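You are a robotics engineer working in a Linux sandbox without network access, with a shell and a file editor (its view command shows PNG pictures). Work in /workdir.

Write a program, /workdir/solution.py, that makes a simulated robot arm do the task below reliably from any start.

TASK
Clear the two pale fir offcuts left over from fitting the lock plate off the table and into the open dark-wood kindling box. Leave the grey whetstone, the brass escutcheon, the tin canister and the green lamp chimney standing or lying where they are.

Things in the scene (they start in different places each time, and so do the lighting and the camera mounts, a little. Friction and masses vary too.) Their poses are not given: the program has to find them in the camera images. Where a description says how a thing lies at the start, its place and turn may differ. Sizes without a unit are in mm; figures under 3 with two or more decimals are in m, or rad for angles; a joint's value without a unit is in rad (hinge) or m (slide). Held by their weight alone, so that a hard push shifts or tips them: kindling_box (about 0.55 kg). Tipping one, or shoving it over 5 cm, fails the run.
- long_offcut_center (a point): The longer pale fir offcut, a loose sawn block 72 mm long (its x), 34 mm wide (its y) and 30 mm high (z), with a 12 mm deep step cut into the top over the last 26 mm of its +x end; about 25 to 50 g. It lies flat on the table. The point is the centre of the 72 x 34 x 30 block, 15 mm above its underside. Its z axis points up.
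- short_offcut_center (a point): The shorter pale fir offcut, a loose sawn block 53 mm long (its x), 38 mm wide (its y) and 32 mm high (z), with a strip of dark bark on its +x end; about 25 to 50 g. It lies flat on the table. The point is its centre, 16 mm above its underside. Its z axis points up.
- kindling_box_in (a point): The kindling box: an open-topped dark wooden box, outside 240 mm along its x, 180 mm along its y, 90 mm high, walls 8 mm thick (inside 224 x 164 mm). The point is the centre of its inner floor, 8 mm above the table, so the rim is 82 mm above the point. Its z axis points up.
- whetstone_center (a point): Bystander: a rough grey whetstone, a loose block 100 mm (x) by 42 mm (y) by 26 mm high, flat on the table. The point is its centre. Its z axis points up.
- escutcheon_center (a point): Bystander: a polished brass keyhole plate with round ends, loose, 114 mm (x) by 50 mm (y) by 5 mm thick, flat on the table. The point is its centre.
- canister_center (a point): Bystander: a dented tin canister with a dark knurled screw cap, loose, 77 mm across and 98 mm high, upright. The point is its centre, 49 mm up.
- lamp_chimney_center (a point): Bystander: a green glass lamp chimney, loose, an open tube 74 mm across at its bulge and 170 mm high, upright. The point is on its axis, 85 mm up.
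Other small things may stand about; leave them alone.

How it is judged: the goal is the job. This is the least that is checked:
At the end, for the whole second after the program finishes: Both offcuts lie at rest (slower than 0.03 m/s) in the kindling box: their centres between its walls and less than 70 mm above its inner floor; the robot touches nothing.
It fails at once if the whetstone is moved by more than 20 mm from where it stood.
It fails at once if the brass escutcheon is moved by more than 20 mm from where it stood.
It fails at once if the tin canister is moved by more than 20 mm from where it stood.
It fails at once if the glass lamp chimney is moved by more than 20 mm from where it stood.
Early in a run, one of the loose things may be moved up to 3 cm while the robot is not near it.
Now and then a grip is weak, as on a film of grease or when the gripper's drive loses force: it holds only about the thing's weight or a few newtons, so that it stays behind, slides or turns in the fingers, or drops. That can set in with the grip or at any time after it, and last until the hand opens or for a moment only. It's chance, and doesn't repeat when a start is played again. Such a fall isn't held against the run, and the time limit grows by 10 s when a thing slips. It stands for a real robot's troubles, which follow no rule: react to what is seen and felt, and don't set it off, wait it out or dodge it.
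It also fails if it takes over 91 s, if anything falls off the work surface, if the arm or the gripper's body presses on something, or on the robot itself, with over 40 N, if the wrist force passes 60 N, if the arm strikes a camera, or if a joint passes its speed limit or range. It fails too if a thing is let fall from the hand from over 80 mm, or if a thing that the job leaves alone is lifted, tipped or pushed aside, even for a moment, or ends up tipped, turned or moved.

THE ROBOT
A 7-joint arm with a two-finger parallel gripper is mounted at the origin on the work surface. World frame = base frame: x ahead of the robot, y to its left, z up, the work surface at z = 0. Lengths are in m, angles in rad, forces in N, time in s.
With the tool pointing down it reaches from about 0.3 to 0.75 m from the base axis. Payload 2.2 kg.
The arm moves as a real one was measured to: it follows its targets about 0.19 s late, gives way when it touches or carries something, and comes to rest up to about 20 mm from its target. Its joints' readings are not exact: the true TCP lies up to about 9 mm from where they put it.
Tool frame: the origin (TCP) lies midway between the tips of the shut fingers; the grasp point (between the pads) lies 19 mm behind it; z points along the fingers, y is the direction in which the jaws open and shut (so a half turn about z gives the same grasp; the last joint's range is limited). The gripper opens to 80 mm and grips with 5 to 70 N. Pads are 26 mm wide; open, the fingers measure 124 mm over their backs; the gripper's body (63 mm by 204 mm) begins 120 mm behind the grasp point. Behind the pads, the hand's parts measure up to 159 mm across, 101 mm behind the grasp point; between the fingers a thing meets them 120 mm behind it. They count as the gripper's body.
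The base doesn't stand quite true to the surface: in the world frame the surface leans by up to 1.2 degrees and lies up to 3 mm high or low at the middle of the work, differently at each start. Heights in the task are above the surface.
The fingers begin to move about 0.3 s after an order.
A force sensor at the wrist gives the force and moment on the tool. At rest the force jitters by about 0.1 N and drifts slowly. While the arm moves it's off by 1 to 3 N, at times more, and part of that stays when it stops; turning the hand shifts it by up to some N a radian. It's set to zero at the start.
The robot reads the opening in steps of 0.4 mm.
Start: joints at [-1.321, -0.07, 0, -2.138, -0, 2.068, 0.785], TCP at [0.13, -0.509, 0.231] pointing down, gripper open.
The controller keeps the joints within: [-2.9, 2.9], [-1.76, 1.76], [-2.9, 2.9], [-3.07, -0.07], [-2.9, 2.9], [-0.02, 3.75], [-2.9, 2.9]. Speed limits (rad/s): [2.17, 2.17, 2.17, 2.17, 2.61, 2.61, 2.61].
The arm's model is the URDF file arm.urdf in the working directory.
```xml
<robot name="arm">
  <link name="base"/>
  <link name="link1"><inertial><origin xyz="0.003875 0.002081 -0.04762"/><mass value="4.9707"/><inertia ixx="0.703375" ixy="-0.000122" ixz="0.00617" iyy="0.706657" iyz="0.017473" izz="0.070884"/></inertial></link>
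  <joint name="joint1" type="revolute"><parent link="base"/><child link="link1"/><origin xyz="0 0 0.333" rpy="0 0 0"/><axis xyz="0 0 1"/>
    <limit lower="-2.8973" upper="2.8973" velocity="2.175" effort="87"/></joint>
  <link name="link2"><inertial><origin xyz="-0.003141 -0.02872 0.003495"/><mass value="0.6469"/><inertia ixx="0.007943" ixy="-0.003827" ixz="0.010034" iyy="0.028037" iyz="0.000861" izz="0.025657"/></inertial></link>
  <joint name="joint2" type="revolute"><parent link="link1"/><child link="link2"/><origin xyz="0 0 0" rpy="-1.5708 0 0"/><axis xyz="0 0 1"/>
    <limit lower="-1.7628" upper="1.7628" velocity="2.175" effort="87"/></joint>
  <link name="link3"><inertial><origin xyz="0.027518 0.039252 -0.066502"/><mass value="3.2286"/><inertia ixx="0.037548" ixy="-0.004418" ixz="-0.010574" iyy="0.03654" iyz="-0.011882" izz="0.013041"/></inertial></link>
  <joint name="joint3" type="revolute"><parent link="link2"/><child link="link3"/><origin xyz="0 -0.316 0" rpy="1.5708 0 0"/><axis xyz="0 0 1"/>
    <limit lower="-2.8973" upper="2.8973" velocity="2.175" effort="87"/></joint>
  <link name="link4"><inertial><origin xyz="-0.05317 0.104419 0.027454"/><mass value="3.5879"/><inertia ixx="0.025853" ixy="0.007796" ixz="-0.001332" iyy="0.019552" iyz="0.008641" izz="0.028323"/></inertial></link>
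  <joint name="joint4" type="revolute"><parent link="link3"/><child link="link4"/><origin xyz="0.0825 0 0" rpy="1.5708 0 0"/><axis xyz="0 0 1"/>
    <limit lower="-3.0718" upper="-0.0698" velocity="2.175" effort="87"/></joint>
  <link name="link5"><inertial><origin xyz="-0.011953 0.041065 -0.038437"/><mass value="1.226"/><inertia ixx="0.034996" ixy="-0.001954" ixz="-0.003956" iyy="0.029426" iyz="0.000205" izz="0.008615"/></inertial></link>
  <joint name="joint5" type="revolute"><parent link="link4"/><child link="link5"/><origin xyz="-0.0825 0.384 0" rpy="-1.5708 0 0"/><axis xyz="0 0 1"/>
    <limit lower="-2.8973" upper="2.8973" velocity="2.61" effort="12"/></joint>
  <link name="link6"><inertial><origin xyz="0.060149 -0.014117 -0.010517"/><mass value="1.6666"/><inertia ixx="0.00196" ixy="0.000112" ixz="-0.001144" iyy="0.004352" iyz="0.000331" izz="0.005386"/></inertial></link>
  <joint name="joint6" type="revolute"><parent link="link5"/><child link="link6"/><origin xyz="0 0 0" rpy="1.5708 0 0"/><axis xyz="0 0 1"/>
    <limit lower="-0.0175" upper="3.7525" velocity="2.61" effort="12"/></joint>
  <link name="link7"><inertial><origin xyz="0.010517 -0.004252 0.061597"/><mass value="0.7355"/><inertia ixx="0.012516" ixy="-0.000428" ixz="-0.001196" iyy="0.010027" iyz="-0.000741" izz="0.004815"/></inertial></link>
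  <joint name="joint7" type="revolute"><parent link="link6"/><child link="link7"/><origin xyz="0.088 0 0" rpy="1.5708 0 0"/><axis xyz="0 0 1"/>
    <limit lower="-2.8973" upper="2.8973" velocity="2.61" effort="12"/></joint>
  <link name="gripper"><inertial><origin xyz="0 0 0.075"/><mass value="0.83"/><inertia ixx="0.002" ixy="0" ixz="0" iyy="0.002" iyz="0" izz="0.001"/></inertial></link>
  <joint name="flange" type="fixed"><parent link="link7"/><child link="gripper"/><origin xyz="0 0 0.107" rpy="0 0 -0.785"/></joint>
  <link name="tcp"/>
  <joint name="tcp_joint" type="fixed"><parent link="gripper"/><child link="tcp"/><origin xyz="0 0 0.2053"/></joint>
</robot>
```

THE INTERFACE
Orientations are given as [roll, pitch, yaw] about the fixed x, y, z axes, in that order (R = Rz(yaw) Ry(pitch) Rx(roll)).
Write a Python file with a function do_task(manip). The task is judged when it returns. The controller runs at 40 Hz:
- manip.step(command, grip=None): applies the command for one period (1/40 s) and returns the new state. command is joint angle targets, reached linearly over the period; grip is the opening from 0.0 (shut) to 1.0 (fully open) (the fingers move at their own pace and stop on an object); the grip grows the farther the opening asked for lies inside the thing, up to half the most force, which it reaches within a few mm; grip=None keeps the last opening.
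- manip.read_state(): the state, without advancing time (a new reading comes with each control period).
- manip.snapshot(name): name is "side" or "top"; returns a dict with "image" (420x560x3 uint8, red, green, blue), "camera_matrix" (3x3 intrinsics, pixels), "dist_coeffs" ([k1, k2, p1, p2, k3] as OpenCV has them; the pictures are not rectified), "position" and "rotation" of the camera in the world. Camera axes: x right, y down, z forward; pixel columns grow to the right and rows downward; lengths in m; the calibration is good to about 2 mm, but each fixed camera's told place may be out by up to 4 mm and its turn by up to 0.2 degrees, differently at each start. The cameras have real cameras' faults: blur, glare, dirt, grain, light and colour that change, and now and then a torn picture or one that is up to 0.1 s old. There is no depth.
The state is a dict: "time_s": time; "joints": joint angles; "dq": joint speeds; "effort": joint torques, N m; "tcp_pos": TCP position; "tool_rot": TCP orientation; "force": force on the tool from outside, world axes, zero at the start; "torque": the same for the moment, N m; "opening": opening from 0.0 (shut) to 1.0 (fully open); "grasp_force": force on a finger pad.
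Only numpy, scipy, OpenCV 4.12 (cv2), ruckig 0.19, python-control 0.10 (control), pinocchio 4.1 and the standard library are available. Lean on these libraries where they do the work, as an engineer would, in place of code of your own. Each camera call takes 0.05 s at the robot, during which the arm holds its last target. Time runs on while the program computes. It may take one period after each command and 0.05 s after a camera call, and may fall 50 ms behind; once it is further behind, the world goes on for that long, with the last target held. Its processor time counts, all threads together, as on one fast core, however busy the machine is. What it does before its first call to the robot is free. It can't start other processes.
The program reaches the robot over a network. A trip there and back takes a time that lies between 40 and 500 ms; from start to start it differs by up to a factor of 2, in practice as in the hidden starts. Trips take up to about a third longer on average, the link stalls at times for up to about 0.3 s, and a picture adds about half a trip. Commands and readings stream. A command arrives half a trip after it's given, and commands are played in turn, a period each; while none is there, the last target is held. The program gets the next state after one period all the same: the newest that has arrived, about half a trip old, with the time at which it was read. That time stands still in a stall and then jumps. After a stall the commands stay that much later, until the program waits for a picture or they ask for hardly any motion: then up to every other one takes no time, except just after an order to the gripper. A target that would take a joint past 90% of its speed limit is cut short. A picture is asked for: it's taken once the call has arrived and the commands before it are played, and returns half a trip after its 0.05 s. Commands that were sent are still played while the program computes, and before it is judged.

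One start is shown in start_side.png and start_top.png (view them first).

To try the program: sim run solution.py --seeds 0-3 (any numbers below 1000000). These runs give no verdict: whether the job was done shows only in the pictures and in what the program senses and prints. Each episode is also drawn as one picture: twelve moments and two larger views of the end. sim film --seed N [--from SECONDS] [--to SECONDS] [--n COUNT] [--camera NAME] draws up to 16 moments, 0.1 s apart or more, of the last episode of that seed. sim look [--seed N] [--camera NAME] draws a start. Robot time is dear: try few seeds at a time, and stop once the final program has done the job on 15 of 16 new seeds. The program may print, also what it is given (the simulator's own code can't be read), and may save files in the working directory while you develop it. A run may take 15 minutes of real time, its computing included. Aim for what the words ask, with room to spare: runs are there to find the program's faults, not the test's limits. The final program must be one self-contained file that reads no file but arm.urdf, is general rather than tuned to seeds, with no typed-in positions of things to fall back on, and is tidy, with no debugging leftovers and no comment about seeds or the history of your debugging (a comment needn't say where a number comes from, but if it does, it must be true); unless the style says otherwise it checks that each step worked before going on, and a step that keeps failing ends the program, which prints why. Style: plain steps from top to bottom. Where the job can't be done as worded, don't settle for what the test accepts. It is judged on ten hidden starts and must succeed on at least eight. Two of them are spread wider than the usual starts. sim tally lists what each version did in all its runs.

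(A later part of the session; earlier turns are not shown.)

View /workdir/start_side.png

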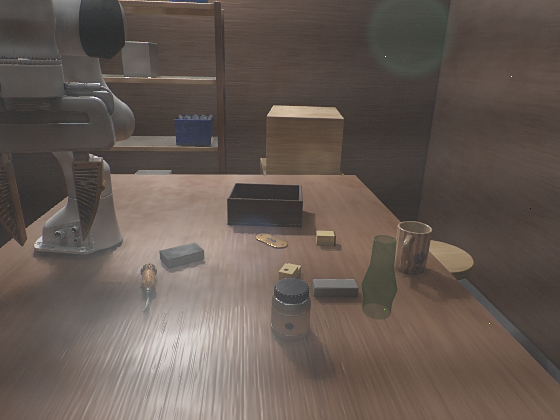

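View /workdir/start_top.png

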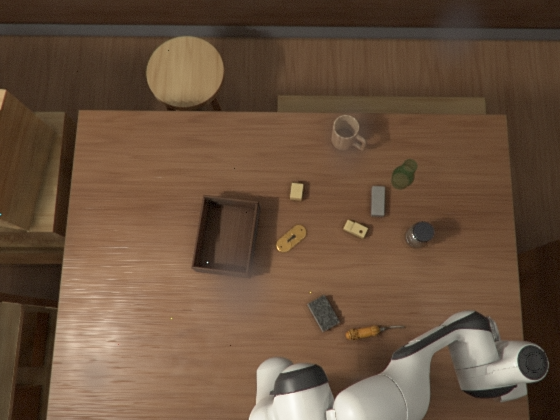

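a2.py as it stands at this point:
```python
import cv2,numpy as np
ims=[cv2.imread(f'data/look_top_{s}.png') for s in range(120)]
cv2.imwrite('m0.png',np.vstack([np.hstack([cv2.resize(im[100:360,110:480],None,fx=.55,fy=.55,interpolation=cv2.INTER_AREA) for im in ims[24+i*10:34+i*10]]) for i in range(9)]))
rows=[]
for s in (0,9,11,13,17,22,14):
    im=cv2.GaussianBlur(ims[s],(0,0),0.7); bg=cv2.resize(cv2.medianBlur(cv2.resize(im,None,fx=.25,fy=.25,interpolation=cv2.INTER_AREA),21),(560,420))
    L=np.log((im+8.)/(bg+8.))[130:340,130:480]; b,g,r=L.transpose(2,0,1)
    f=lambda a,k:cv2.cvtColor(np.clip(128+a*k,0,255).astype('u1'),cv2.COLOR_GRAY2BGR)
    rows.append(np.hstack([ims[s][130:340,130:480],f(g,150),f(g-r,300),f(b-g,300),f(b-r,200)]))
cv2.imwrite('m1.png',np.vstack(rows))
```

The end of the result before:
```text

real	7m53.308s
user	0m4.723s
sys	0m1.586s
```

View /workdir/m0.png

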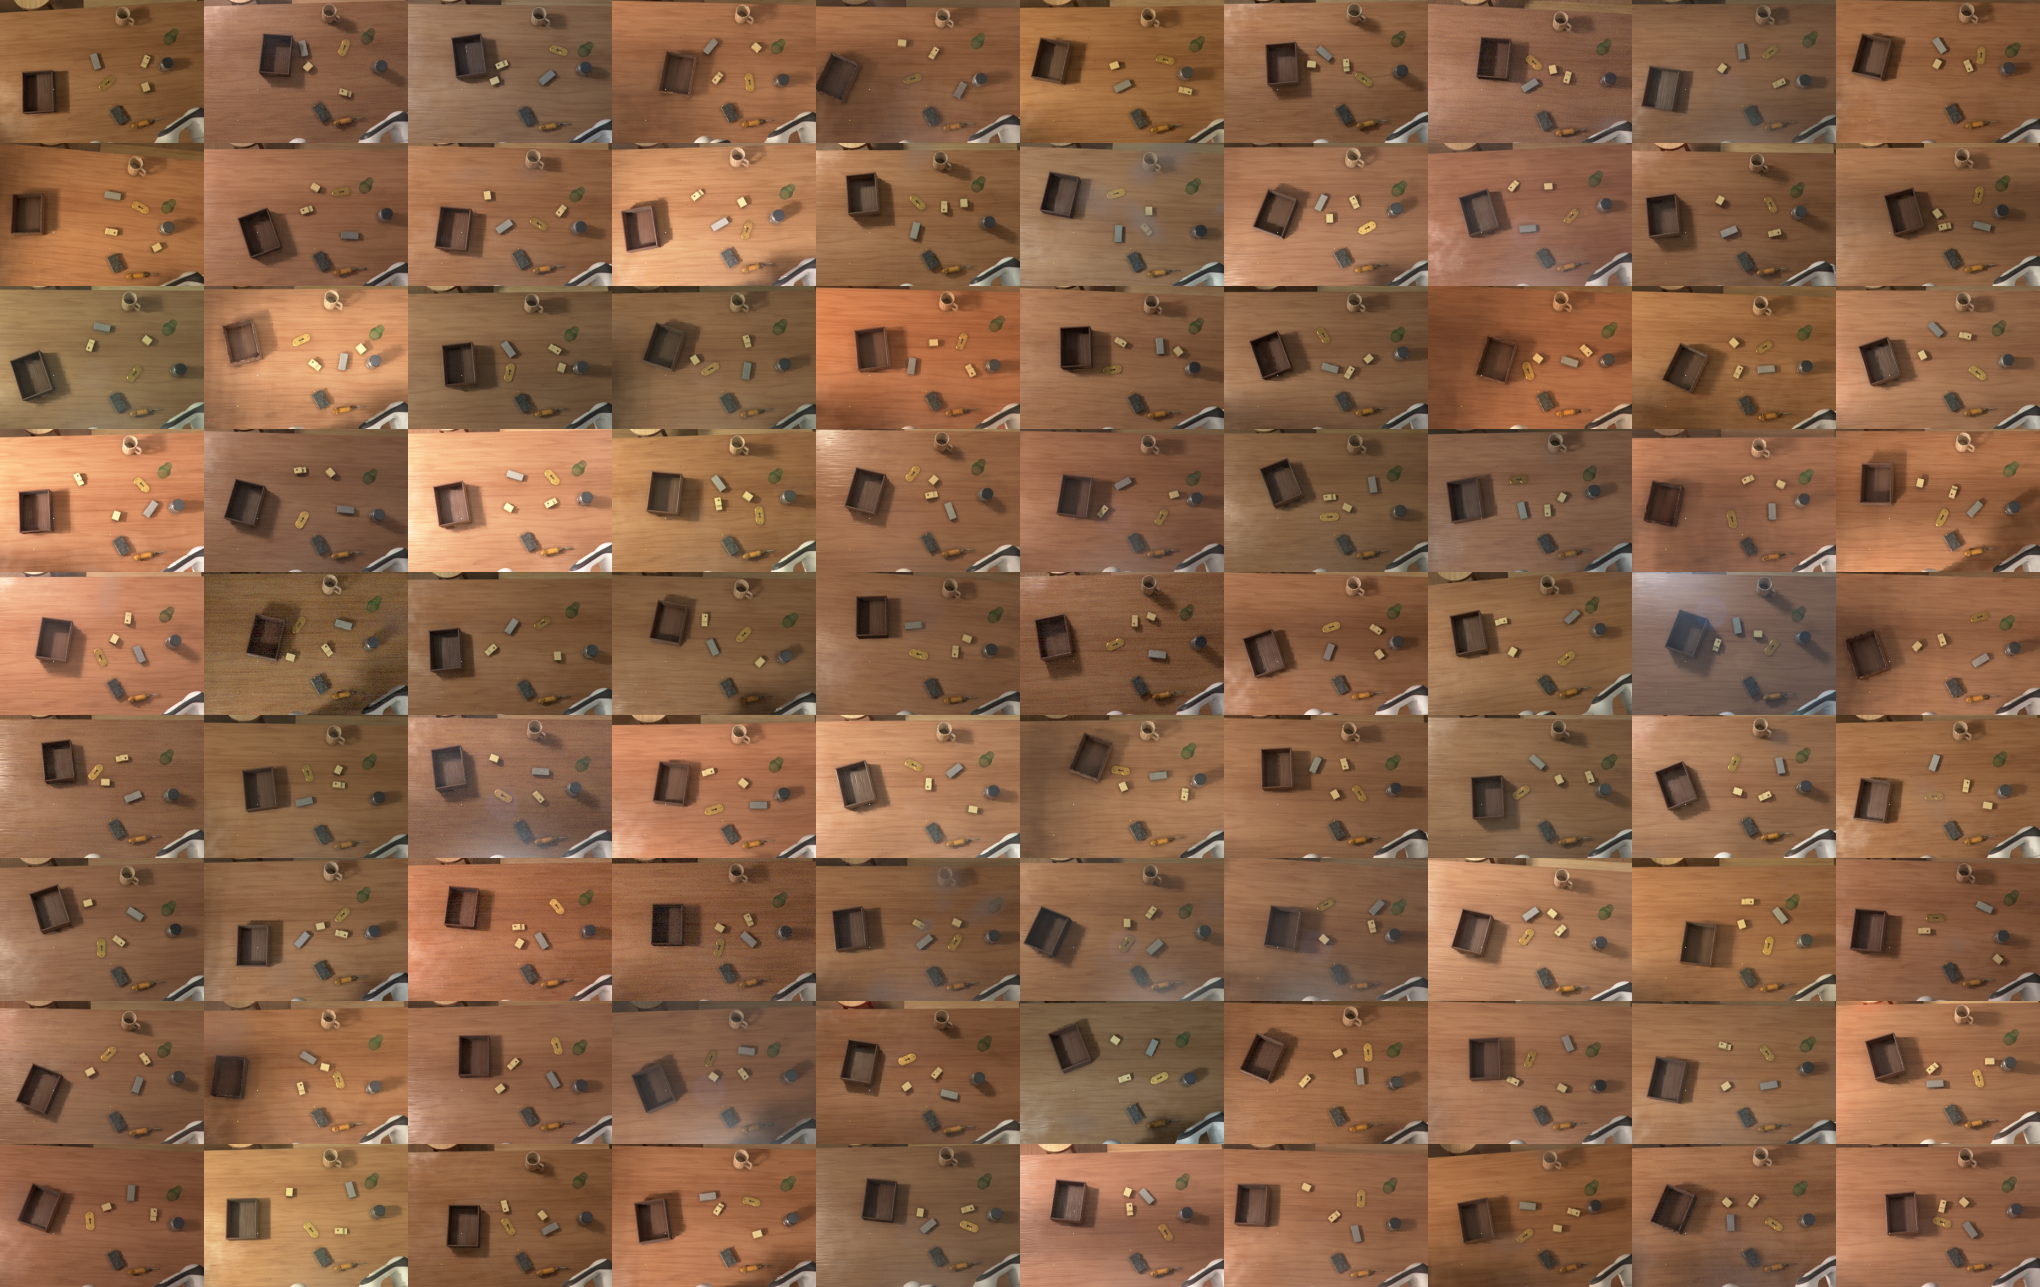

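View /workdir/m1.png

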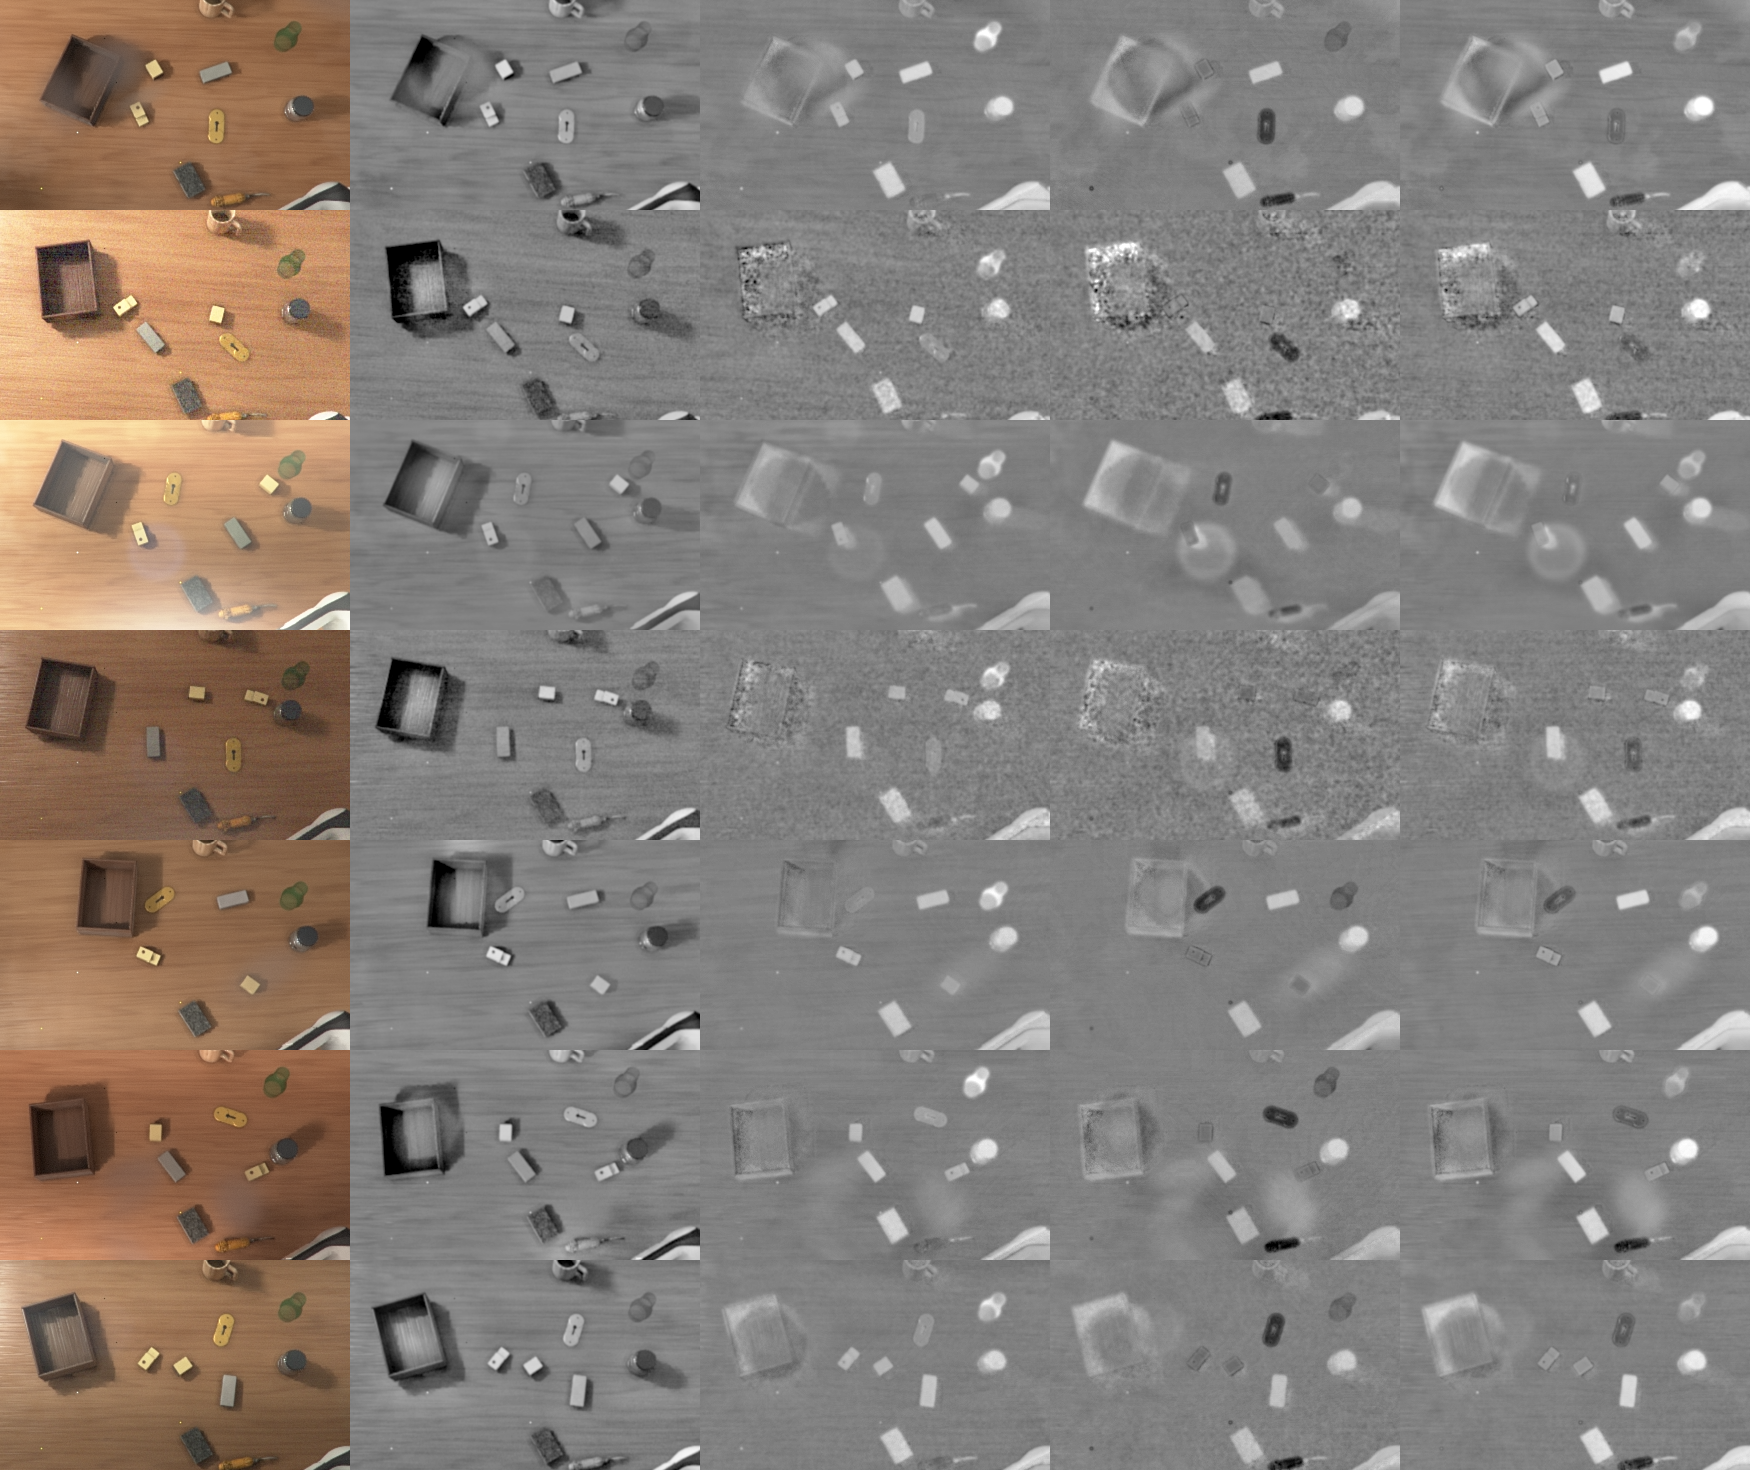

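```bash
cd /workdir; mkdir -p src; cat > src/a_head.py <<'E'
"""Clear the two fir offcuts off the table and into the kindling box.

The top camera finds the things by their known shapes and colours. Each grasp is chosen to keep the
hand clear of the neighbours, heights are felt with the wrist sensor, and the table is looked at
afresh before every pick and at the end.
"""
from dataclasses import dataclass, replace
from itertools import product

import cv2
import numpy as np
import pinocchio as pin
from ruckig import InputParameter, Ruckig, Trajectory
from scipy.ndimage import map_coordinates
from scipy.optimize import differential_evolution
from scipy.spatial.transform import Rotation

cv2.setNumThreads(1)

UP = np.array([0.0, 0.0, 1.0])


class StepFailed(Exception):
    """A step did not work; the text says why."""


E
cat > src/b_things.py <<'E'
# ---------------------------------------------------------------------------------------------
# The things on the table
# ---------------------------------------------------------------------------------------------

@dataclass
class Thing:
    """An upright prism whose plan is a rectangle with corners of the given radius."""
    name: str
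    length: float
    width: float
    height: float
    radius: float = 0.0
    care: float = 1.0       # how much a touch matters
    x: float = 0.0
    y: float = 0.0
    yaw: float = 0.0
    match: float = 0.0      # how well the picture fits the shape, up to 1

    def plan_distance(self, x, y):
        """Signed distance from the outline, seen from above."""
        c, s = np.cos(self.yaw), np.sin(self.yaw)
        a = np.abs(c * (x - self.x) + s * (y - self.y)) - self.length / 2 + self.radius
        b = np.abs(c * (y - self.y) - s * (x - self.x)) - self.width / 2 + self.radius
        return rectangle_distance(a, b) - self.radius

    def distance(self, points):
        """Signed distance of points (..., 3) from the solid."""
        return rectangle_distance(self.plan_distance(points[..., 0], points[..., 1]),
                                  points[..., 2] - self.height)

    def covers(self, other):
        return self.plan_distance(other.x, other.y) < 0

    def point(self, along, across):
        """The world x and y of a point given in the thing's own axes."""
        c, s = np.cos(self.yaw), np.sin(self.yaw)
        return self.x + c * along - s * across, self.y + s * along + c * across

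    def outline(self, z, inset=0.0):
        """Points round the outline at height z and their outward normals, in the thing's own axes."""
        a, b = self.length / 2 - inset, self.width / 2 - inset
        if self.radius:
            turn = np.linspace(0, 2 * np.pi, 36, endpoint=False) + 0.05
            normals = np.c_[np.cos(turn), np.sin(turn)]
            points = (np.sign(normals) * [a - b, 0]) + b * normals
        else:
            u, one = np.linspace(-0.88, 0.88, 14), np.ones(14)
            points = np.vstack([np.c_[one, u], np.c_[-one, u], np.c_[u, one], np.c_[u, -one]]) * [a, b]
            normals = np.repeat([[1, 0], [-1, 0], [0, 1], [0, -1]], 14, axis=0)
        return np.c_[points, np.full(len(points), z)], np.c_[normals, np.zeros(len(points))]


def rectangle_distance(a, b):
    """Signed distance from a corner region, given the signed distances from its two sides."""
    return np.sqrt(np.maximum(a, 0) ** 2 + np.maximum(b, 0) ** 2) + np.minimum(np.maximum(a, b), 0)


BOX = Thing("kindling box", 0.240, 0.180, 0.090, care=0.4)
BOX_WALL = 0.008
WHETSTONE = Thing("whetstone", 0.100, 0.042, 0.026)
ESCUTCHEON = Thing("escutcheon", 0.114, 0.050, 0.005, radius=0.025)
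CANISTER = Thing("canister", 0.077, 0.077, 0.098, radius=0.0385)
CHIMNEY = Thing("lamp chimney", 0.074, 0.074, 0.170, radius=0.037)
CAP_INSET = 0.006           # the canister's cap is this much smaller in radius than its body
NECK_INSET = 0.014          # the chimney's top is this much smaller in radius than its bulge
BULGE_HEIGHT = 0.055
LONG_OFFCUT = Thing("long offcut", 0.072, 0.034, 0.030, care=0.2)
SHORT_OFFCUT = Thing("short offcut", 0.053, 0.038, 0.032, care=0.2)
UPENDED_OFFCUT = Thing("upended offcut", 0.036, 0.031, 0.060, care=0.2)
BARK = 0.005                # the dark end of the short offcut


def box_walls(box):
    a, b = (box.length - BOX_WALL) / 2, (box.width - BOX_WALL) / 2
    walls = []
    for along, across in [(a, 0), (-a, 0), (0, b), (0, -b)]:
        x, y = box.point(along, across)
        walls.append(replace(box, x=x, y=y, length=BOX_WALL if along else box.length,
                             width=BOX_WALL if across else box.width))
    return walls


E
cat > src/c_vision.py <<'E'
# ---------------------------------------------------------------------------------------------
# Seeing
# ---------------------------------------------------------------------------------------------

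CELL = 0.003                # size of a cell of the plan view
GRID_X, GRID_Y = np.meshgrid(np.arange(0.15, 0.93, CELL), np.arange(-0.63, 0.78, CELL), indexing="ij")
GRID_REACH = np.hypot(GRID_X, GRID_Y)
WORK_AREA = (GRID_REACH > 0.25) & (GRID_REACH < 0.85) & (GRID_X > 0.22) & (GRID_X < 0.80)

# Weights on log(red, green, blue) that make a kind of thing stand out from the table.
DARK = (-1.0, 0.0, 0.0)
PALE = (-0.3, 1.3, 0.0)
GREY = (-1.0, 0.8, 0.4)
BRASS = (0.0, 1.3, -1.0)
STEEL = (-1.3, 0.0, 1.0)
GREEN = (-1.2, 1.7, -0.5)
LEAST_MATCH = 0.5


class View:
    """An undistorted picture. The median of several shots removes grain and torn frames."""

    def __init__(self, manip, camera, shots):
        pictures = [manip.snapshot(camera) for _ in range(shots)]
        first = pictures[0]
        self.matrix = np.asarray(first["camera_matrix"])
        self.position = np.asarray(first["position"])
        self.rotation = Rotation.from_euler("xyz", first["rotation"]).as_matrix()
        image = np.median([p["image"] for p in pictures], axis=0).astype(np.float32)
        image = cv2.undistort(image, self.matrix, np.asarray(first["dist_coeffs"]))
        self.log = np.log(cv2.GaussianBlur(image, (0, 0), 0.6) + 12)

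    def pixels(self, points):
        rays = (points - self.position) @ self.rotation @ self.matrix.T
        return rays[..., :2] / rays[..., 2:]

    def tone(self, weights):
        return self.log @ np.float32(weights)

    def sample(self, tone, points):
        uv = self.pixels(points)
        return map_coordinates(tone, [uv[..., 1], uv[..., 0]], order=1, mode="nearest")

    def plan(self, tone, z):
        """The picture laid out on the grid, true to scale for what lies at height z."""
        uv = self.pixels(np.dstack([GRID_X, GRID_Y, np.full_like(GRID_X, z)])).astype(np.float32)
        return cv2.remap(tone, uv, None, cv2.INTER_LINEAR, borderMode=cv2.BORDER_REPLICATE)


def match_map(plan, shape, faint):
    """For each cell, the best correlation of the shape with the plan view and the yaw that gives it.

    Contrast that is small beside `faint` lowers the correlation.
    """
    border = max(0.010, 0.12 * shape.width)
    half = int((np.hypot(shape.length, shape.width) / 2 + border) / CELL) + 1
    x, y = np.mgrid[-half:half + 1, -half:half + 1] * CELL
    yaws = np.arange(0, np.pi, np.pi / 14) if shape.length > shape.width else np.zeros(1)
    plan = plan - plan.mean()
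    scores = []
    for yaw in yaws:
        distance = replace(shape, x=0, y=0, yaw=yaw).plan_distance(x, y)
        window = np.float32(distance < border)
        window /= window.sum()
        pattern = np.clip(0.5 - distance / (1.5 * CELL), 0, 1)
        pattern -= (pattern * window).sum()
        pattern /= np.sqrt((pattern ** 2 * window).sum())
        variance = cv2.filter2D(plan ** 2, -1, window) - cv2.filter2D(plan, -1, window) ** 2
        scores.append(cv2.filter2D(plan, -1, np.float32(pattern * window)) / np.sqrt(variance + faint ** 2))
    return np.max(scores, axis=0), yaws[np.argmax(scores, axis=0)]


def best_match(shape, scores, yaws, allowed):
    cell = np.unravel_index(np.argmax(np.where(allowed, scores, -1)), scores.shape)
    return replace(shape, x=GRID_X[cell], y=GRID_Y[cell], yaw=yaws[cell], match=float(scores[cell]))


def fit_edges(view, tone, thing, outlines, span):
    """Shift and turn the thing until its outlines lie on edges of the picture."""
    points, normals = (np.vstack(part) for part in zip(*outlines))
    outward = Rotation.from_euler("z", thing.yaw).apply(normals)
    facing = outward @ (view.position - [thing.x, thing.y, 0]) > 0
    visible = facing | (points[:, 2] > 0)
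    pairs = np.stack([points - 0.003 * normals, points + 0.003 * normals])[:, visible]

    def cost(poses):
        turns = Rotation.from_euler("z", poses[2][:, None]).as_matrix()
        places = np.c_[poses[0], poses[1], np.zeros_like(poses[0])]
        values = view.sample(tone, pairs[:, None] @ turns.transpose(0, 2, 1) + places[:, None])
        return -np.arcsinh((values[0] - values[1]) / 0.08).mean(axis=1)

    centre, spans = np.array([thing.x, thing.y, thing.yaw]), np.array([span, span, 0.25])
    x, y, yaw = minimise(cost, np.c_[centre - spans, centre + spans], centre)
    return replace(thing, x=x, y=y, yaw=yaw)


def minimise(cost, bounds, guess, rounds=30):
    return differential_evolution(cost, bounds, x0=guess, maxiter=rounds, popsize=16, tol=0, rng=0,
                                  vectorized=True, updating="deferred", polish=False).x


def clear_of(things, margin):
    """The cells that lie more than the margin outside all the things."""
    return np.all([t.plan_distance(GRID_X, GRID_Y) > margin for t in things], axis=0)


def find_fixtures(view):
    """The box and the four bystanders, by name."""
    cap = replace(CANISTER, length=CANISTER.length - 2 * CAP_INSET, width=CANISTER.width - 2 * CAP_INSET,
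                  radius=CANISTER.radius - CAP_INSET)
    searches = [  # thing, shape to look for, its height, tone, outlines as (height, inset), span of the fit
        (BOX, BOX, 0.05, DARK, [(BOX.height, 0), (BOX.height, BOX_WALL), (0, 0)], 0.04),
        (CHIMNEY, CHIMNEY, BULGE_HEIGHT, GREEN, [(BULGE_HEIGHT, 0), (CHIMNEY.height, NECK_INSET)], 0.02),
        (CANISTER, cap, CANISTER.height, STEEL, [(CANISTER.height, CAP_INSET)], 0.012),
        (WHETSTONE, WHETSTONE, 0.02, GREY, [(WHETSTONE.height, 0)], 0.008),
        (ESCUTCHEON, ESCUTCHEON, 0.005, BRASS, [(ESCUTCHEON.height, 0)], 0.008),
    ]
    found, allowed = {}, WORK_AREA
    for thing, shape, z, weights, outlines, span in searches:
        tone = view.tone(weights)
        rough = best_match(thing, *match_map(view.plan(tone, z), shape, faint=0.06), allowed)
        if rough.match < LEAST_MATCH:
            raise StepFailed(f"the {thing.name} is not to be seen")
        found[thing.name] = fit_edges(view, tone, rough, [thing.outline(*o) for o in outlines], span)
        allowed = allowed & clear_of([found[thing.name]], 0.015)
    return found


def find_offcuts(view, fixtures):
    """Up to two offcuts, on the table or in the box."""
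    tone = view.tone(PALE)
    shapes = [LONG_OFFCUT, replace(SHORT_OFFCUT, length=SHORT_OFFCUT.length - BARK)]
    plan = view.plan(tone, 0.03)
    maps = [match_map(plan, shape, faint=0.06) for shape in shapes]
    allowed = WORK_AREA & clear_of([t for t in fixtures.values() if t.name != BOX.name], 0.005)
    offcuts = []
    for _ in range(3):
        rough = max((best_match(s, *m, allowed) for s, m in zip(shapes, maps)), key=lambda t: t.match)
        offcuts.append(fit_edges(view, tone, rough, [rough.outline(0.03)], 0.008))
        allowed = allowed & clear_of(offcuts[-1:], 0.012)
    return offcuts


E
cat > vt.py <<'E'
import sys,time,pickle,glob
exec(''.join(open(f).read() for f in sorted(glob.glob('src/[a-c]_*.py'))))
base=pickle.load(open('data/cap_4.pkl','rb'))[1][0][1]
class Fake:
    def __init__(s,im): s.p=dict(base,image=im)
    def snapshot(s,n): return s.p
def look(s): return View(Fake(cv2.imread(f'data/look_top_{s}.png')[:,:,::-1].copy()),'top',1)
def draw(v,things,S=2):
    im=cv2.resize((np.exp(v.log)-12).clip(0,255).astype('u1')[:,:,::-1],None,fx=S,fy=S,interpolation=cv2.INTER_CUBIC)
    for t in things:
        p,_=t.outline(t.height, NECK_INSET if 'chim' in t.name else CAP_INSET if 'can' in t.name else 0)
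        p=Rotation.from_euler('z',t.yaw).apply(p)+[t.x,t.y,0]
        col=(0,0,255) if 'long' in t.name else (255,0,0) if 'short' in t.name else (255,0,255) if 'other' in t.name else (0,255,0)
        for u in v.pixels(p): cv2.circle(im,tuple(np.round((u+.5)*S-.5).astype(int)),0,col,-1)
    return im
def one(s):
    v=look(s); t=time.process_time()
    try: f=find_fixtures(v)
    except StepFailed as e: print(s,e); return s,None,None,draw(v,[])
    o=find_offcuts(v,f)
    print(s,' '.join(f'{t.match:.2f}' for t in f.values()),'|',' '.join(f'{t.name[:5]} {t.match:.2f}' for t in o),f'{time.process_time()-t:.2f}s',flush=True)
    return s,f,o,draw(v,list(f.values())+o[:2])
if __name__=='__main__':
    from multiprocessing import Pool
    R=Pool(4).map(one,range(120))
    pickle.dump([r[:3] for r in R],open('data/det.pkl','wb'))
    for s,_,_,im in R: cv2.imwrite(f'data/det_{s}.png',im)
E
cat > mont.py <<'E'
import sys,cv2,numpy as np
ids=sys.argv[1:]; ims=[]
for s in ids:
    im=cv2.imread(f'data/det_{s}.png')[260:620,240:920].copy(); cv2.putText(im,s,(5,25),0,.8,(255,255,255),2); ims.append(im)
while len(ims)%3: ims.append(ims[0]*0)
cv2.imwrite('m0.png',np.vstack([np.hstack(ims[i:i+3]) for i in range(0,len(ims),3)]))
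E
OMP_NUM_THREADS=1 OPENBLAS_NUM_THREADS=1 python vt.py | sort -n; python mont.py 0 9 11 13 17 18 26 39 59 65 72 88
```

View /workdir/m0.png

```text
0 0.53 0.71 0.67 0.86 0.78 | short 0.89 long  0.88 long  0.63 9.48s
1 0.62 0.78 0.68 0.91 0.78 | short 0.89 short 0.88 long  0.68 8.05s
2 0.61 0.65 0.90 0.87 0.73 | short 0.89 long  0.87 long  0.54 8.42s
3 0.53 0.69 0.90 0.92 0.81 | short 0.92 long  0.90 long  0.63 8.53s
4 0.58 0.75 0.68 0.92 0.75 | short 0.89 long  0.86 short 0.68 7.94s
5 0.52 0.68 0.66 0.85 0.77 | short 0.90 long  0.89 long  0.63 8.65s
6 0.61 0.66 0.88 0.90 0.65 | short 0.87 short 0.85 long  0.69 7.92s
7 the kindling box is not to be seen
8 0.55 0.71 0.68 0.91 0.75 | long  0.90 short 0.89 long  0.66 8.42s
9 0.53 0.66 0.90 0.91 0.76 | short 0.90 long  0.88 short 0.54 8.24s
10 0.55 0.75 0.68 0.89 0.81 | short 0.87 long  0.86 short 0.64 8.18s
11 0.58 0.66 0.63 0.58 0.65 | short 0.87 short 0.68 long  0.64 8.60s
12 0.59 0.69 0.69 0.89 0.73 | short 0.90 short 0.83 long  0.65 7.92s
13 the kindling box is not to be seen
14 0.58 0.70 0.67 0.86 0.79 | short 0.90 long  0.90 long  0.58 8.12s
15 0.52 0.70 0.68 0.89 0.82 | short 0.89 long  0.80 long  0.64 8.04s
16 0.55 0.65 0.90 0.92 0.78 | short 0.91 long  0.82 long  0.60 8.45s
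17 0.54 0.70 0.89 0.90 0.80 | short 0.90 long  0.86 long  0.65 8.09s
18 0.57 0.69 0.68 0.91 0.73 | short 0.90 short 0.89 long  0.66 8.35s
19 0.56 0.72 0.68 0.91 0.74 | short 0.92 long  0.85 short 0.63 8.31s
20 0.61 0.77 0.67 0.88 0.77 | long  0.90 short 0.87 long  0.65 7.97s
21 0.52 0.67 0.92 0.85 0.78 | short 0.89 long  0.86 short 0.61 8.25s
22 0.55 0.71 0.68 0.88 0.80 | short 0.87 long  0.85 long  0.64 7.97s
23 the kindling box is not to be seen
24 0.55 0.68 0.90 0.88 0.69 | long  0.86 short 0.85 long  0.63 8.71s
25 0.57 0.73 0.68 0.61 0.78 | short 0.92 short 0.81 short 0.79 8.17s
26 0.54 0.68 0.91 0.91 0.74 | short 0.90 long  0.89 short 0.56 7.98s
27 0.67 0.71 0.91 0.92 0.77 | long  0.91 short 0.86 long  0.63 8.16s
28 0.66 0.71 0.90 0.88 0.60 | short 0.90 long  0.88 long  0.69 7.85s
29 0.58 0.71 0.68 0.91 0.73 | long  0.88 short 0.87 short 0.66 8.03s
30 0.57 0.74 0.68 0.91 0.74 | short 0.86 long  0.82 long  0.65 7.91s
31 0.54 0.69 0.90 0.86 0.77 | long  0.89 short 0.88 short 0.66 8.02s
32 0.55 0.69 0.65 0.64 0.70 | short 0.90 long  0.64 long  0.54 8.24s
33 the kindling box is not to be seen
34 0.63 0.71 0.88 0.91 0.75 | short 0.91 long  0.86 short 0.71 10.67s
35 0.55 0.70 0.67 0.91 0.73 | short 0.84 long  0.82 long  0.56 9.62s
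36 the kindling box is not to be seen
37 the kindling box is not to be seen
38 0.53 0.68 0.68 0.91 0.72 | short 0.89 long  0.88 long  0.64 9.31s
39 0.52 0.74 0.68 0.91 0.69 | short 0.89 long  0.76 long  0.52 9.97s
40 0.55 0.77 0.67 0.91 0.86 | short 0.91 long  0.86 long  0.58 8.11s
41 0.55 0.77 0.64 0.86 0.71 | short 0.93 long  0.91 long  0.64 10.17s
42 0.55 0.74 0.65 0.89 0.74 | short 0.88 long  0.88 short 0.54 9.92s
43 0.54 0.72 0.69 0.92 0.76 | short 0.91 long  0.88 long  0.65 10.92s
44 0.53 0.68 0.65 0.86 0.67 | short 0.89 long  0.85 long  0.64 12.24s
45 0.66 0.69 0.90 0.90 0.76 | long  0.86 short 0.84 long  0.64 9.27s
46 0.59 0.69 0.90 0.89 0.76 | short 0.89 long  0.86 long  0.65 8.96s
47 0.57 0.72 0.66 0.89 0.75 | short 0.88 long  0.86 short 0.58 12.35s
48 0.62 0.76 0.68 0.87 0.69 | short 0.91 long  0.87 long  0.58 8.25s
49 0.57 0.71 0.69 0.90 0.75 | short 0.88 long  0.86 short 0.59 10.74s
50 0.51 0.71 0.68 0.90 0.66 | short 0.92 long  0.86 short 0.60 9.38s
51 0.63 0.74 0.67 0.89 0.75 | short 0.90 long  0.83 long  0.56 9.02s
52 0.62 0.69 0.90 0.87 0.64 | short 0.88 long  0.86 long  0.68 10.91s
53 0.52 0.70 0.68 0.87 0.79 | short 0.91 long  0.87 long  0.53 10.60s
54 0.57 0.74 0.69 0.90 0.76 | long  0.80 long  0.59 short 0.58 10.70s
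55 0.56 0.68 0.88 0.87 0.82 | short 0.89 short 0.84 long  0.58 8.48s
56 0.51 0.73 0.68 0.89 0.79 | short 0.89 long  0.85 long  0.68 10.15s
57 0.58 0.77 0.67 0.90 0.74 | short 0.89 long  0.85 long  0.64 8.81s
58 0.56 0.74 0.66 0.86 0.77 | short 0.89 long  0.87 long  0.66 9.91s
59 0.61 0.73 0.64 0.89 0.71 | long  0.88 short 0.87 long  0.64 10.39s
60 0.54 0.67 0.91 0.86 0.75 | short 0.89 short 0.83 long  0.64 10.59s
61 0.57 0.74 0.68 0.92 0.60 | short 0.89 long  0.86 long  0.64 8.66s
62 0.72 0.71 0.90 0.92 0.78 | short 0.91 long  0.91 long  0.69 11.18s
63 0.60 0.74 0.69 0.89 0.78 | short 0.91 long  0.85 long  0.68 10.82s
64 0.58 0.75 0.68 0.90 0.68 | short 0.90 long  0.86 long  0.49 10.10s
65 0.60 0.65 0.90 0.87 0.63 | short 0.86 long  0.83 long  0.63 10.11s
66 0.53 0.72 0.68 0.88 0.67 | short 0.88 long  0.83 long  0.63 11.38s
67 0.52 0.70 0.90 0.93 0.77 | short 0.89 long  0.88 long  0.65 9.24s
68 0.56 0.69 0.67 0.85 0.79 | short 0.89 long  0.83 long  0.52 10.30s
69 0.60 0.62 0.88 0.87 0.72 | short 0.87 long  0.84 long  0.66 8.46s
70 0.51 0.72 0.69 0.87 0.80 | short 0.89 long  0.85 long  0.64 7.93s
71 0.53 0.70 0.69 0.88 0.78 | long  0.88 short 0.87 long  0.62 8.35s
72 0.56 0.75 0.66 0.86 0.65 | short 0.93 long  0.87 long  0.45 9.01s
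73 0.60 0.70 0.67 0.87 0.70 | short 0.86 long  0.85 long  0.64 8.48s
74 0.51 0.70 0.88 0.88 0.85 | short 0.92 long  0.87 long  0.64 10.08s
75 0.55 0.69 0.91 0.92 0.69 | short 0.92 long  0.85 short 0.67 8.19s
76 0.55 0.70 0.65 0.60 0.69 | short 0.90 long  0.72 long  0.64 7.92s
77 0.52 0.76 0.68 0.92 0.79 | long  0.89 short 0.88 long  0.65 8.68s
78 0.52 0.75 0.67 0.91 0.74 | short 0.93 long  0.90 long  0.56 8.36s
79 0.71 0.72 0.67 0.86 0.75 | short 0.90 long  0.85 long  0.64 8.02s
80 0.53 0.70 0.65 0.92 0.77 | short 0.91 long  0.87 long  0.64 9.44s
81 0.57 0.72 0.66 0.88 0.73 | short 0.88 long  0.83 long  0.63 11.22s
82 0.56 0.70 0.69 0.89 0.74 | short 0.92 long  0.89 long  0.66 8.49s
83 the kindling box is not to be seen
84 0.51 0.69 0.67 0.87 0.82 | short 0.90 long  0.89 short 0.61 8.10s
85 0.55 0.72 0.69 0.91 0.72 | short 0.91 long  0.89 long  0.66 7.99s
86 the kindling box is not to be seen
87 0.61 0.66 0.86 0.88 0.59 | short 0.86 long  0.84 long  0.67 9.82s
88 0.54 0.69 0.70 0.61 0.73 | short 0.91 short 0.70 long  0.61 9.82s
89 0.62 0.73 0.64 0.86 0.57 | short 0.90 long  0.58 short 0.51 8.88s
90 0.67 0.67 0.88 0.85 0.67 | short 0.91 long  0.87 long  0.46 8.11s
91 0.53 0.68 0.90 0.90 0.75 | short 0.91 long  0.86 long  0.60 8.02s
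92 0.65 0.72 0.66 0.68 0.81 | short 0.90 short 0.70 long  0.64 8.16s
93 0.52 0.75 0.68 0.91 0.64 | short 0.90 long  0.88 long  0.65 8.18s
94 the kindling box is not to be seen
95 0.76 0.71 0.88 0.86 0.67 | short 0.92 long  0.90 long  0.68 8.07s
96 0.54 0.70 0.68 0.88 0.79 | short 0.89 long  0.86 long  0.66 8.45s
97 0.59 0.73 0.64 0.65 0.53 | short 0.91 short 0.71 long  0.69 8.28s
98 0.52 0.76 0.66 0.93 0.85 | short 0.92 long  0.90 short 0.59 8.10s
99 0.51 0.69 0.93 0.91 0.84 | short 0.88 long  0.88 long  0.64 8.92s
100 0.55 0.71 0.87 0.88 0.80 | short 0.93 long  0.86 long  0.55 7.93s
101 0.62 0.69 0.92 0.87 0.72 | short 0.88 long  0.84 long  0.65 8.47s
102 0.53 0.74 0.66 0.91 0.66 | short 0.90 short 0.86 long  0.55 7.99s
103 0.59 0.70 0.68 0.89 0.80 | long  0.89 short 0.88 long  0.65 8.07s
104 0.50 0.73 0.68 0.89 0.80 | short 0.87 long  0.84 short 0.54 7.95s
105 0.61 0.68 0.89 0.89 0.75 | short 0.89 short 0.84 long  0.65 8.58s
106 0.55 0.66 0.68 0.91 0.72 | short 0.93 long  0.89 long  0.64 8.81s
107 the kindling box is not to be seen
108 0.53 0.66 0.88 0.87 0.81 | short 0.91 long  0.87 long  0.63 8.30s
109 the kindling box is not to be seen
110 0.54 0.70 0.66 0.90 0.77 | short 0.90 long  0.88 short 0.54 8.04s
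111 0.64 0.72 0.70 0.88 0.69 | short 0.91 long  0.89 long  0.65 7.92s
112 0.57 0.69 0.90 0.90 0.71 | short 0.89 long  0.87 long  0.67 8.42s
113 0.59 0.67 0.90 0.89 0.76 | long  0.89 short 0.88 long  0.66 8.85s
114 0.56 0.68 0.67 0.88 0.75 | short 0.87 long  0.86 long  0.61 7.88s
115 0.58 0.75 0.65 0.78 0.66 | short 0.91 long  0.86 long  0.64 8.32s
116 0.60 0.70 0.65 0.74 0.73 | short 0.89 long  0.86 short 0.46 8.10s
117 0.58 0.75 0.67 0.66 0.80 | short 0.88 short 0.73 short 0.71 8.25s
118 0.62 0.69 0.65 0.88 0.67 | short 0.90 short 0.89 short 0.57 9.22s
119 0.58 0.72 0.66 0.89 0.71 | short 0.93 long  0.87 long  0.67 7.97s
```

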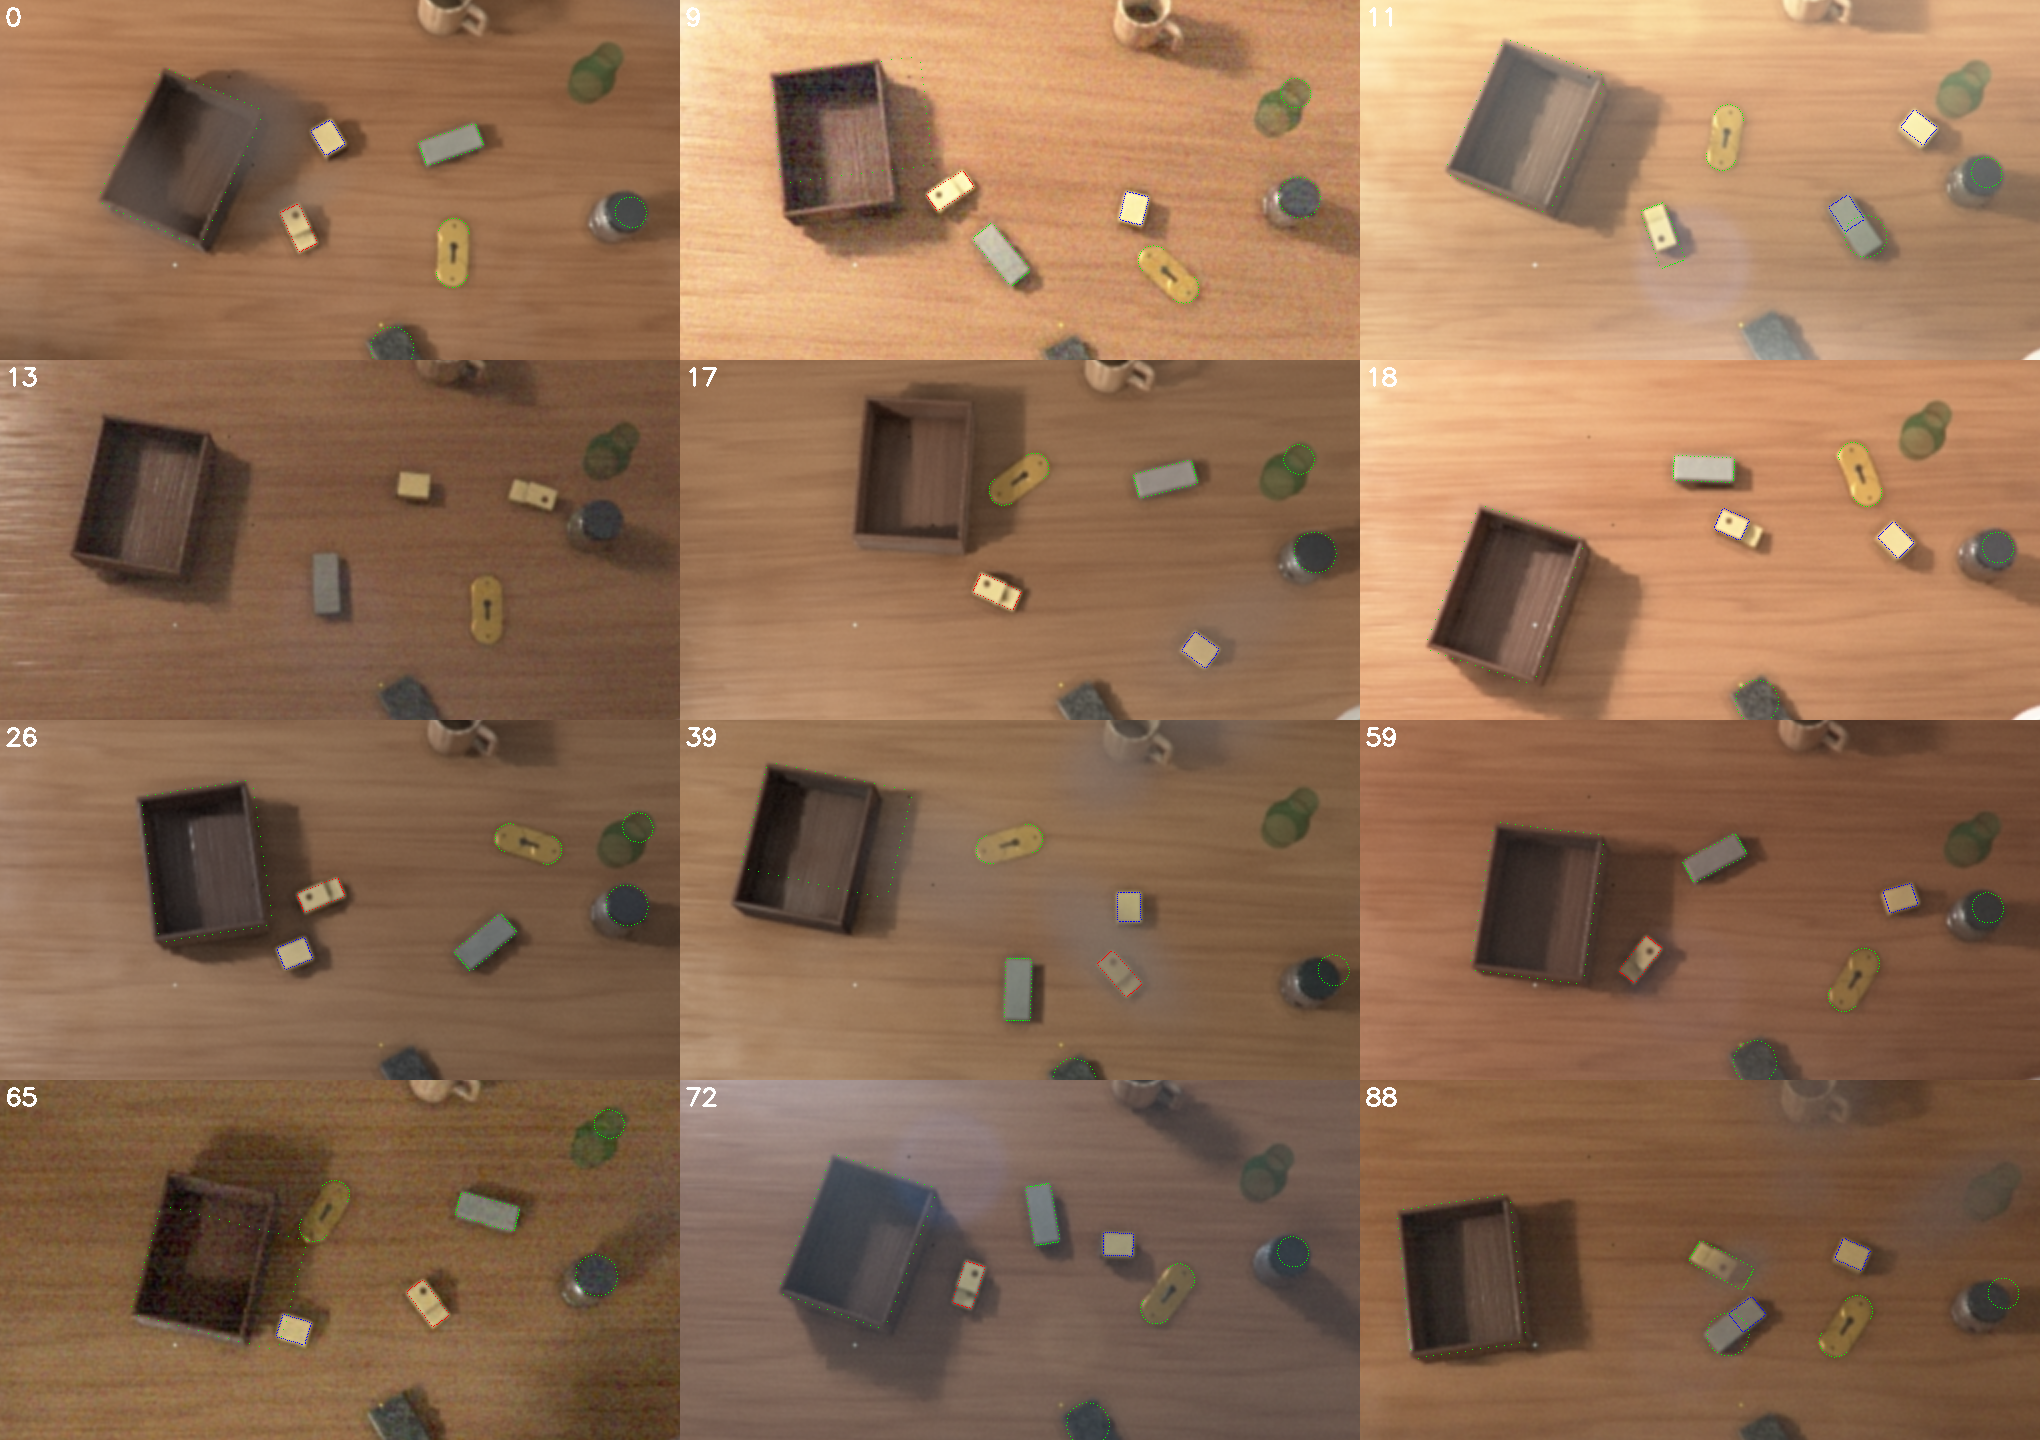

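```bash
cd /workdir; cat > a3.py <<'E'
from vt import *
import cProfile,pstats
cProfile.run('one(9)','/tmp/p'); pstats.Stats('/tmp/p').sort_stats('tottime').print_stats(8)
import vt,__main__
R=pickle.load(open('data/det.pkl','rb'))
C={}
for s,f,o in R:
    if f is None or f['tin canister' if 0 else 'canister'].match<.85 or f['whetstone'].match<.8 or min(t.match for t in o[:2])<.8: continue
    v=look(s)
    def col(t,z,ins):
        p,_=t.outline(z,ins); p=Rotation.from_euler('z',t.yaw).apply(p)+[t.x,t.y,0]
        return np.array([np.median(v.sample(v.log[:,:,c],p)) for c in range(3)])
    for t in list(f.values())+o[:2]:
        z=.055 if 'chim' in t.name else t.height
        C.setdefault(t.name,[]).append(col(t,z,min(.02,t.width/3.5))-col(replace(t,length=t.length+.09,width=t.width+.09),z,0))
for k,c in C.items():
    c=np.array(c); d=np.c_[c,c[:,1]-c[:,0],c[:,2]-c[:,1]]; print(k,len(c),d.mean(0).round(2),d.std(0).round(2))
E
python a3.py
```

```text
9 0.53 0.66 0.90 0.91 0.76 | short 0.90 long  0.88 short 0.54 8.63s
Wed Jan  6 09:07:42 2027    /tmp/p

         106329 function calls (106319 primitive calls) in 8.685 seconds

   Ordered by: internal time
   List reduced from 264 to 8 due to restriction <8>

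   ncalls  tottime  percall  cumtime  percall filename:lineno(function)
      216    7.876    0.036    7.876    0.036 {filter2D}
      261    0.097    0.000    0.097    0.000 <string>:141(pixels)
      248    0.080    0.000    0.080    0.000 {built-in method scipy.ndimage._nd_image.geometric_transform}
      248    0.074    0.000    0.269    0.001 <string>:194(cost)
        7    0.058    0.008    8.017    1.145 <string>:158(match_map)
       18    0.040    0.002    0.040    0.002 {method 'argmax' of 'numpy.ndarray' objects}
     1992    0.034    0.000    0.034    0.000 {method 'reduce' of 'numpy.ufunc' objects}


kindling box 35 [-0.74 -0.69 -0.57  0.05  0.12] [0.19 0.17 0.17 0.06 0.06]
lamp chimney 35 [-0.32 -0.11 -0.17  0.22 -0.07] [0.03 0.05 0.05 0.04 0.02]
canister 35 [-0.67 -0.38 -0.07  0.3   0.31] [0.12 0.11 0.1  0.02 0.04]
whetstone 35 [-0.02  0.25  0.47  0.26  0.23] [0.06 0.06 0.08 0.02 0.03]
escutcheon 35 [ 0.1   0.18 -0.03  0.08 -0.21] [0.1  0.09 0.08 0.03 0.04]
short offcut 39 [ 0.34  0.52  0.5   0.18 -0.02] [0.07 0.06 0.06 0.04 0.03]
long offcut 31 [ 0.31  0.5   0.48  0.19 -0.02] [0.07 0.06 0.06 0.03 0.03]
```

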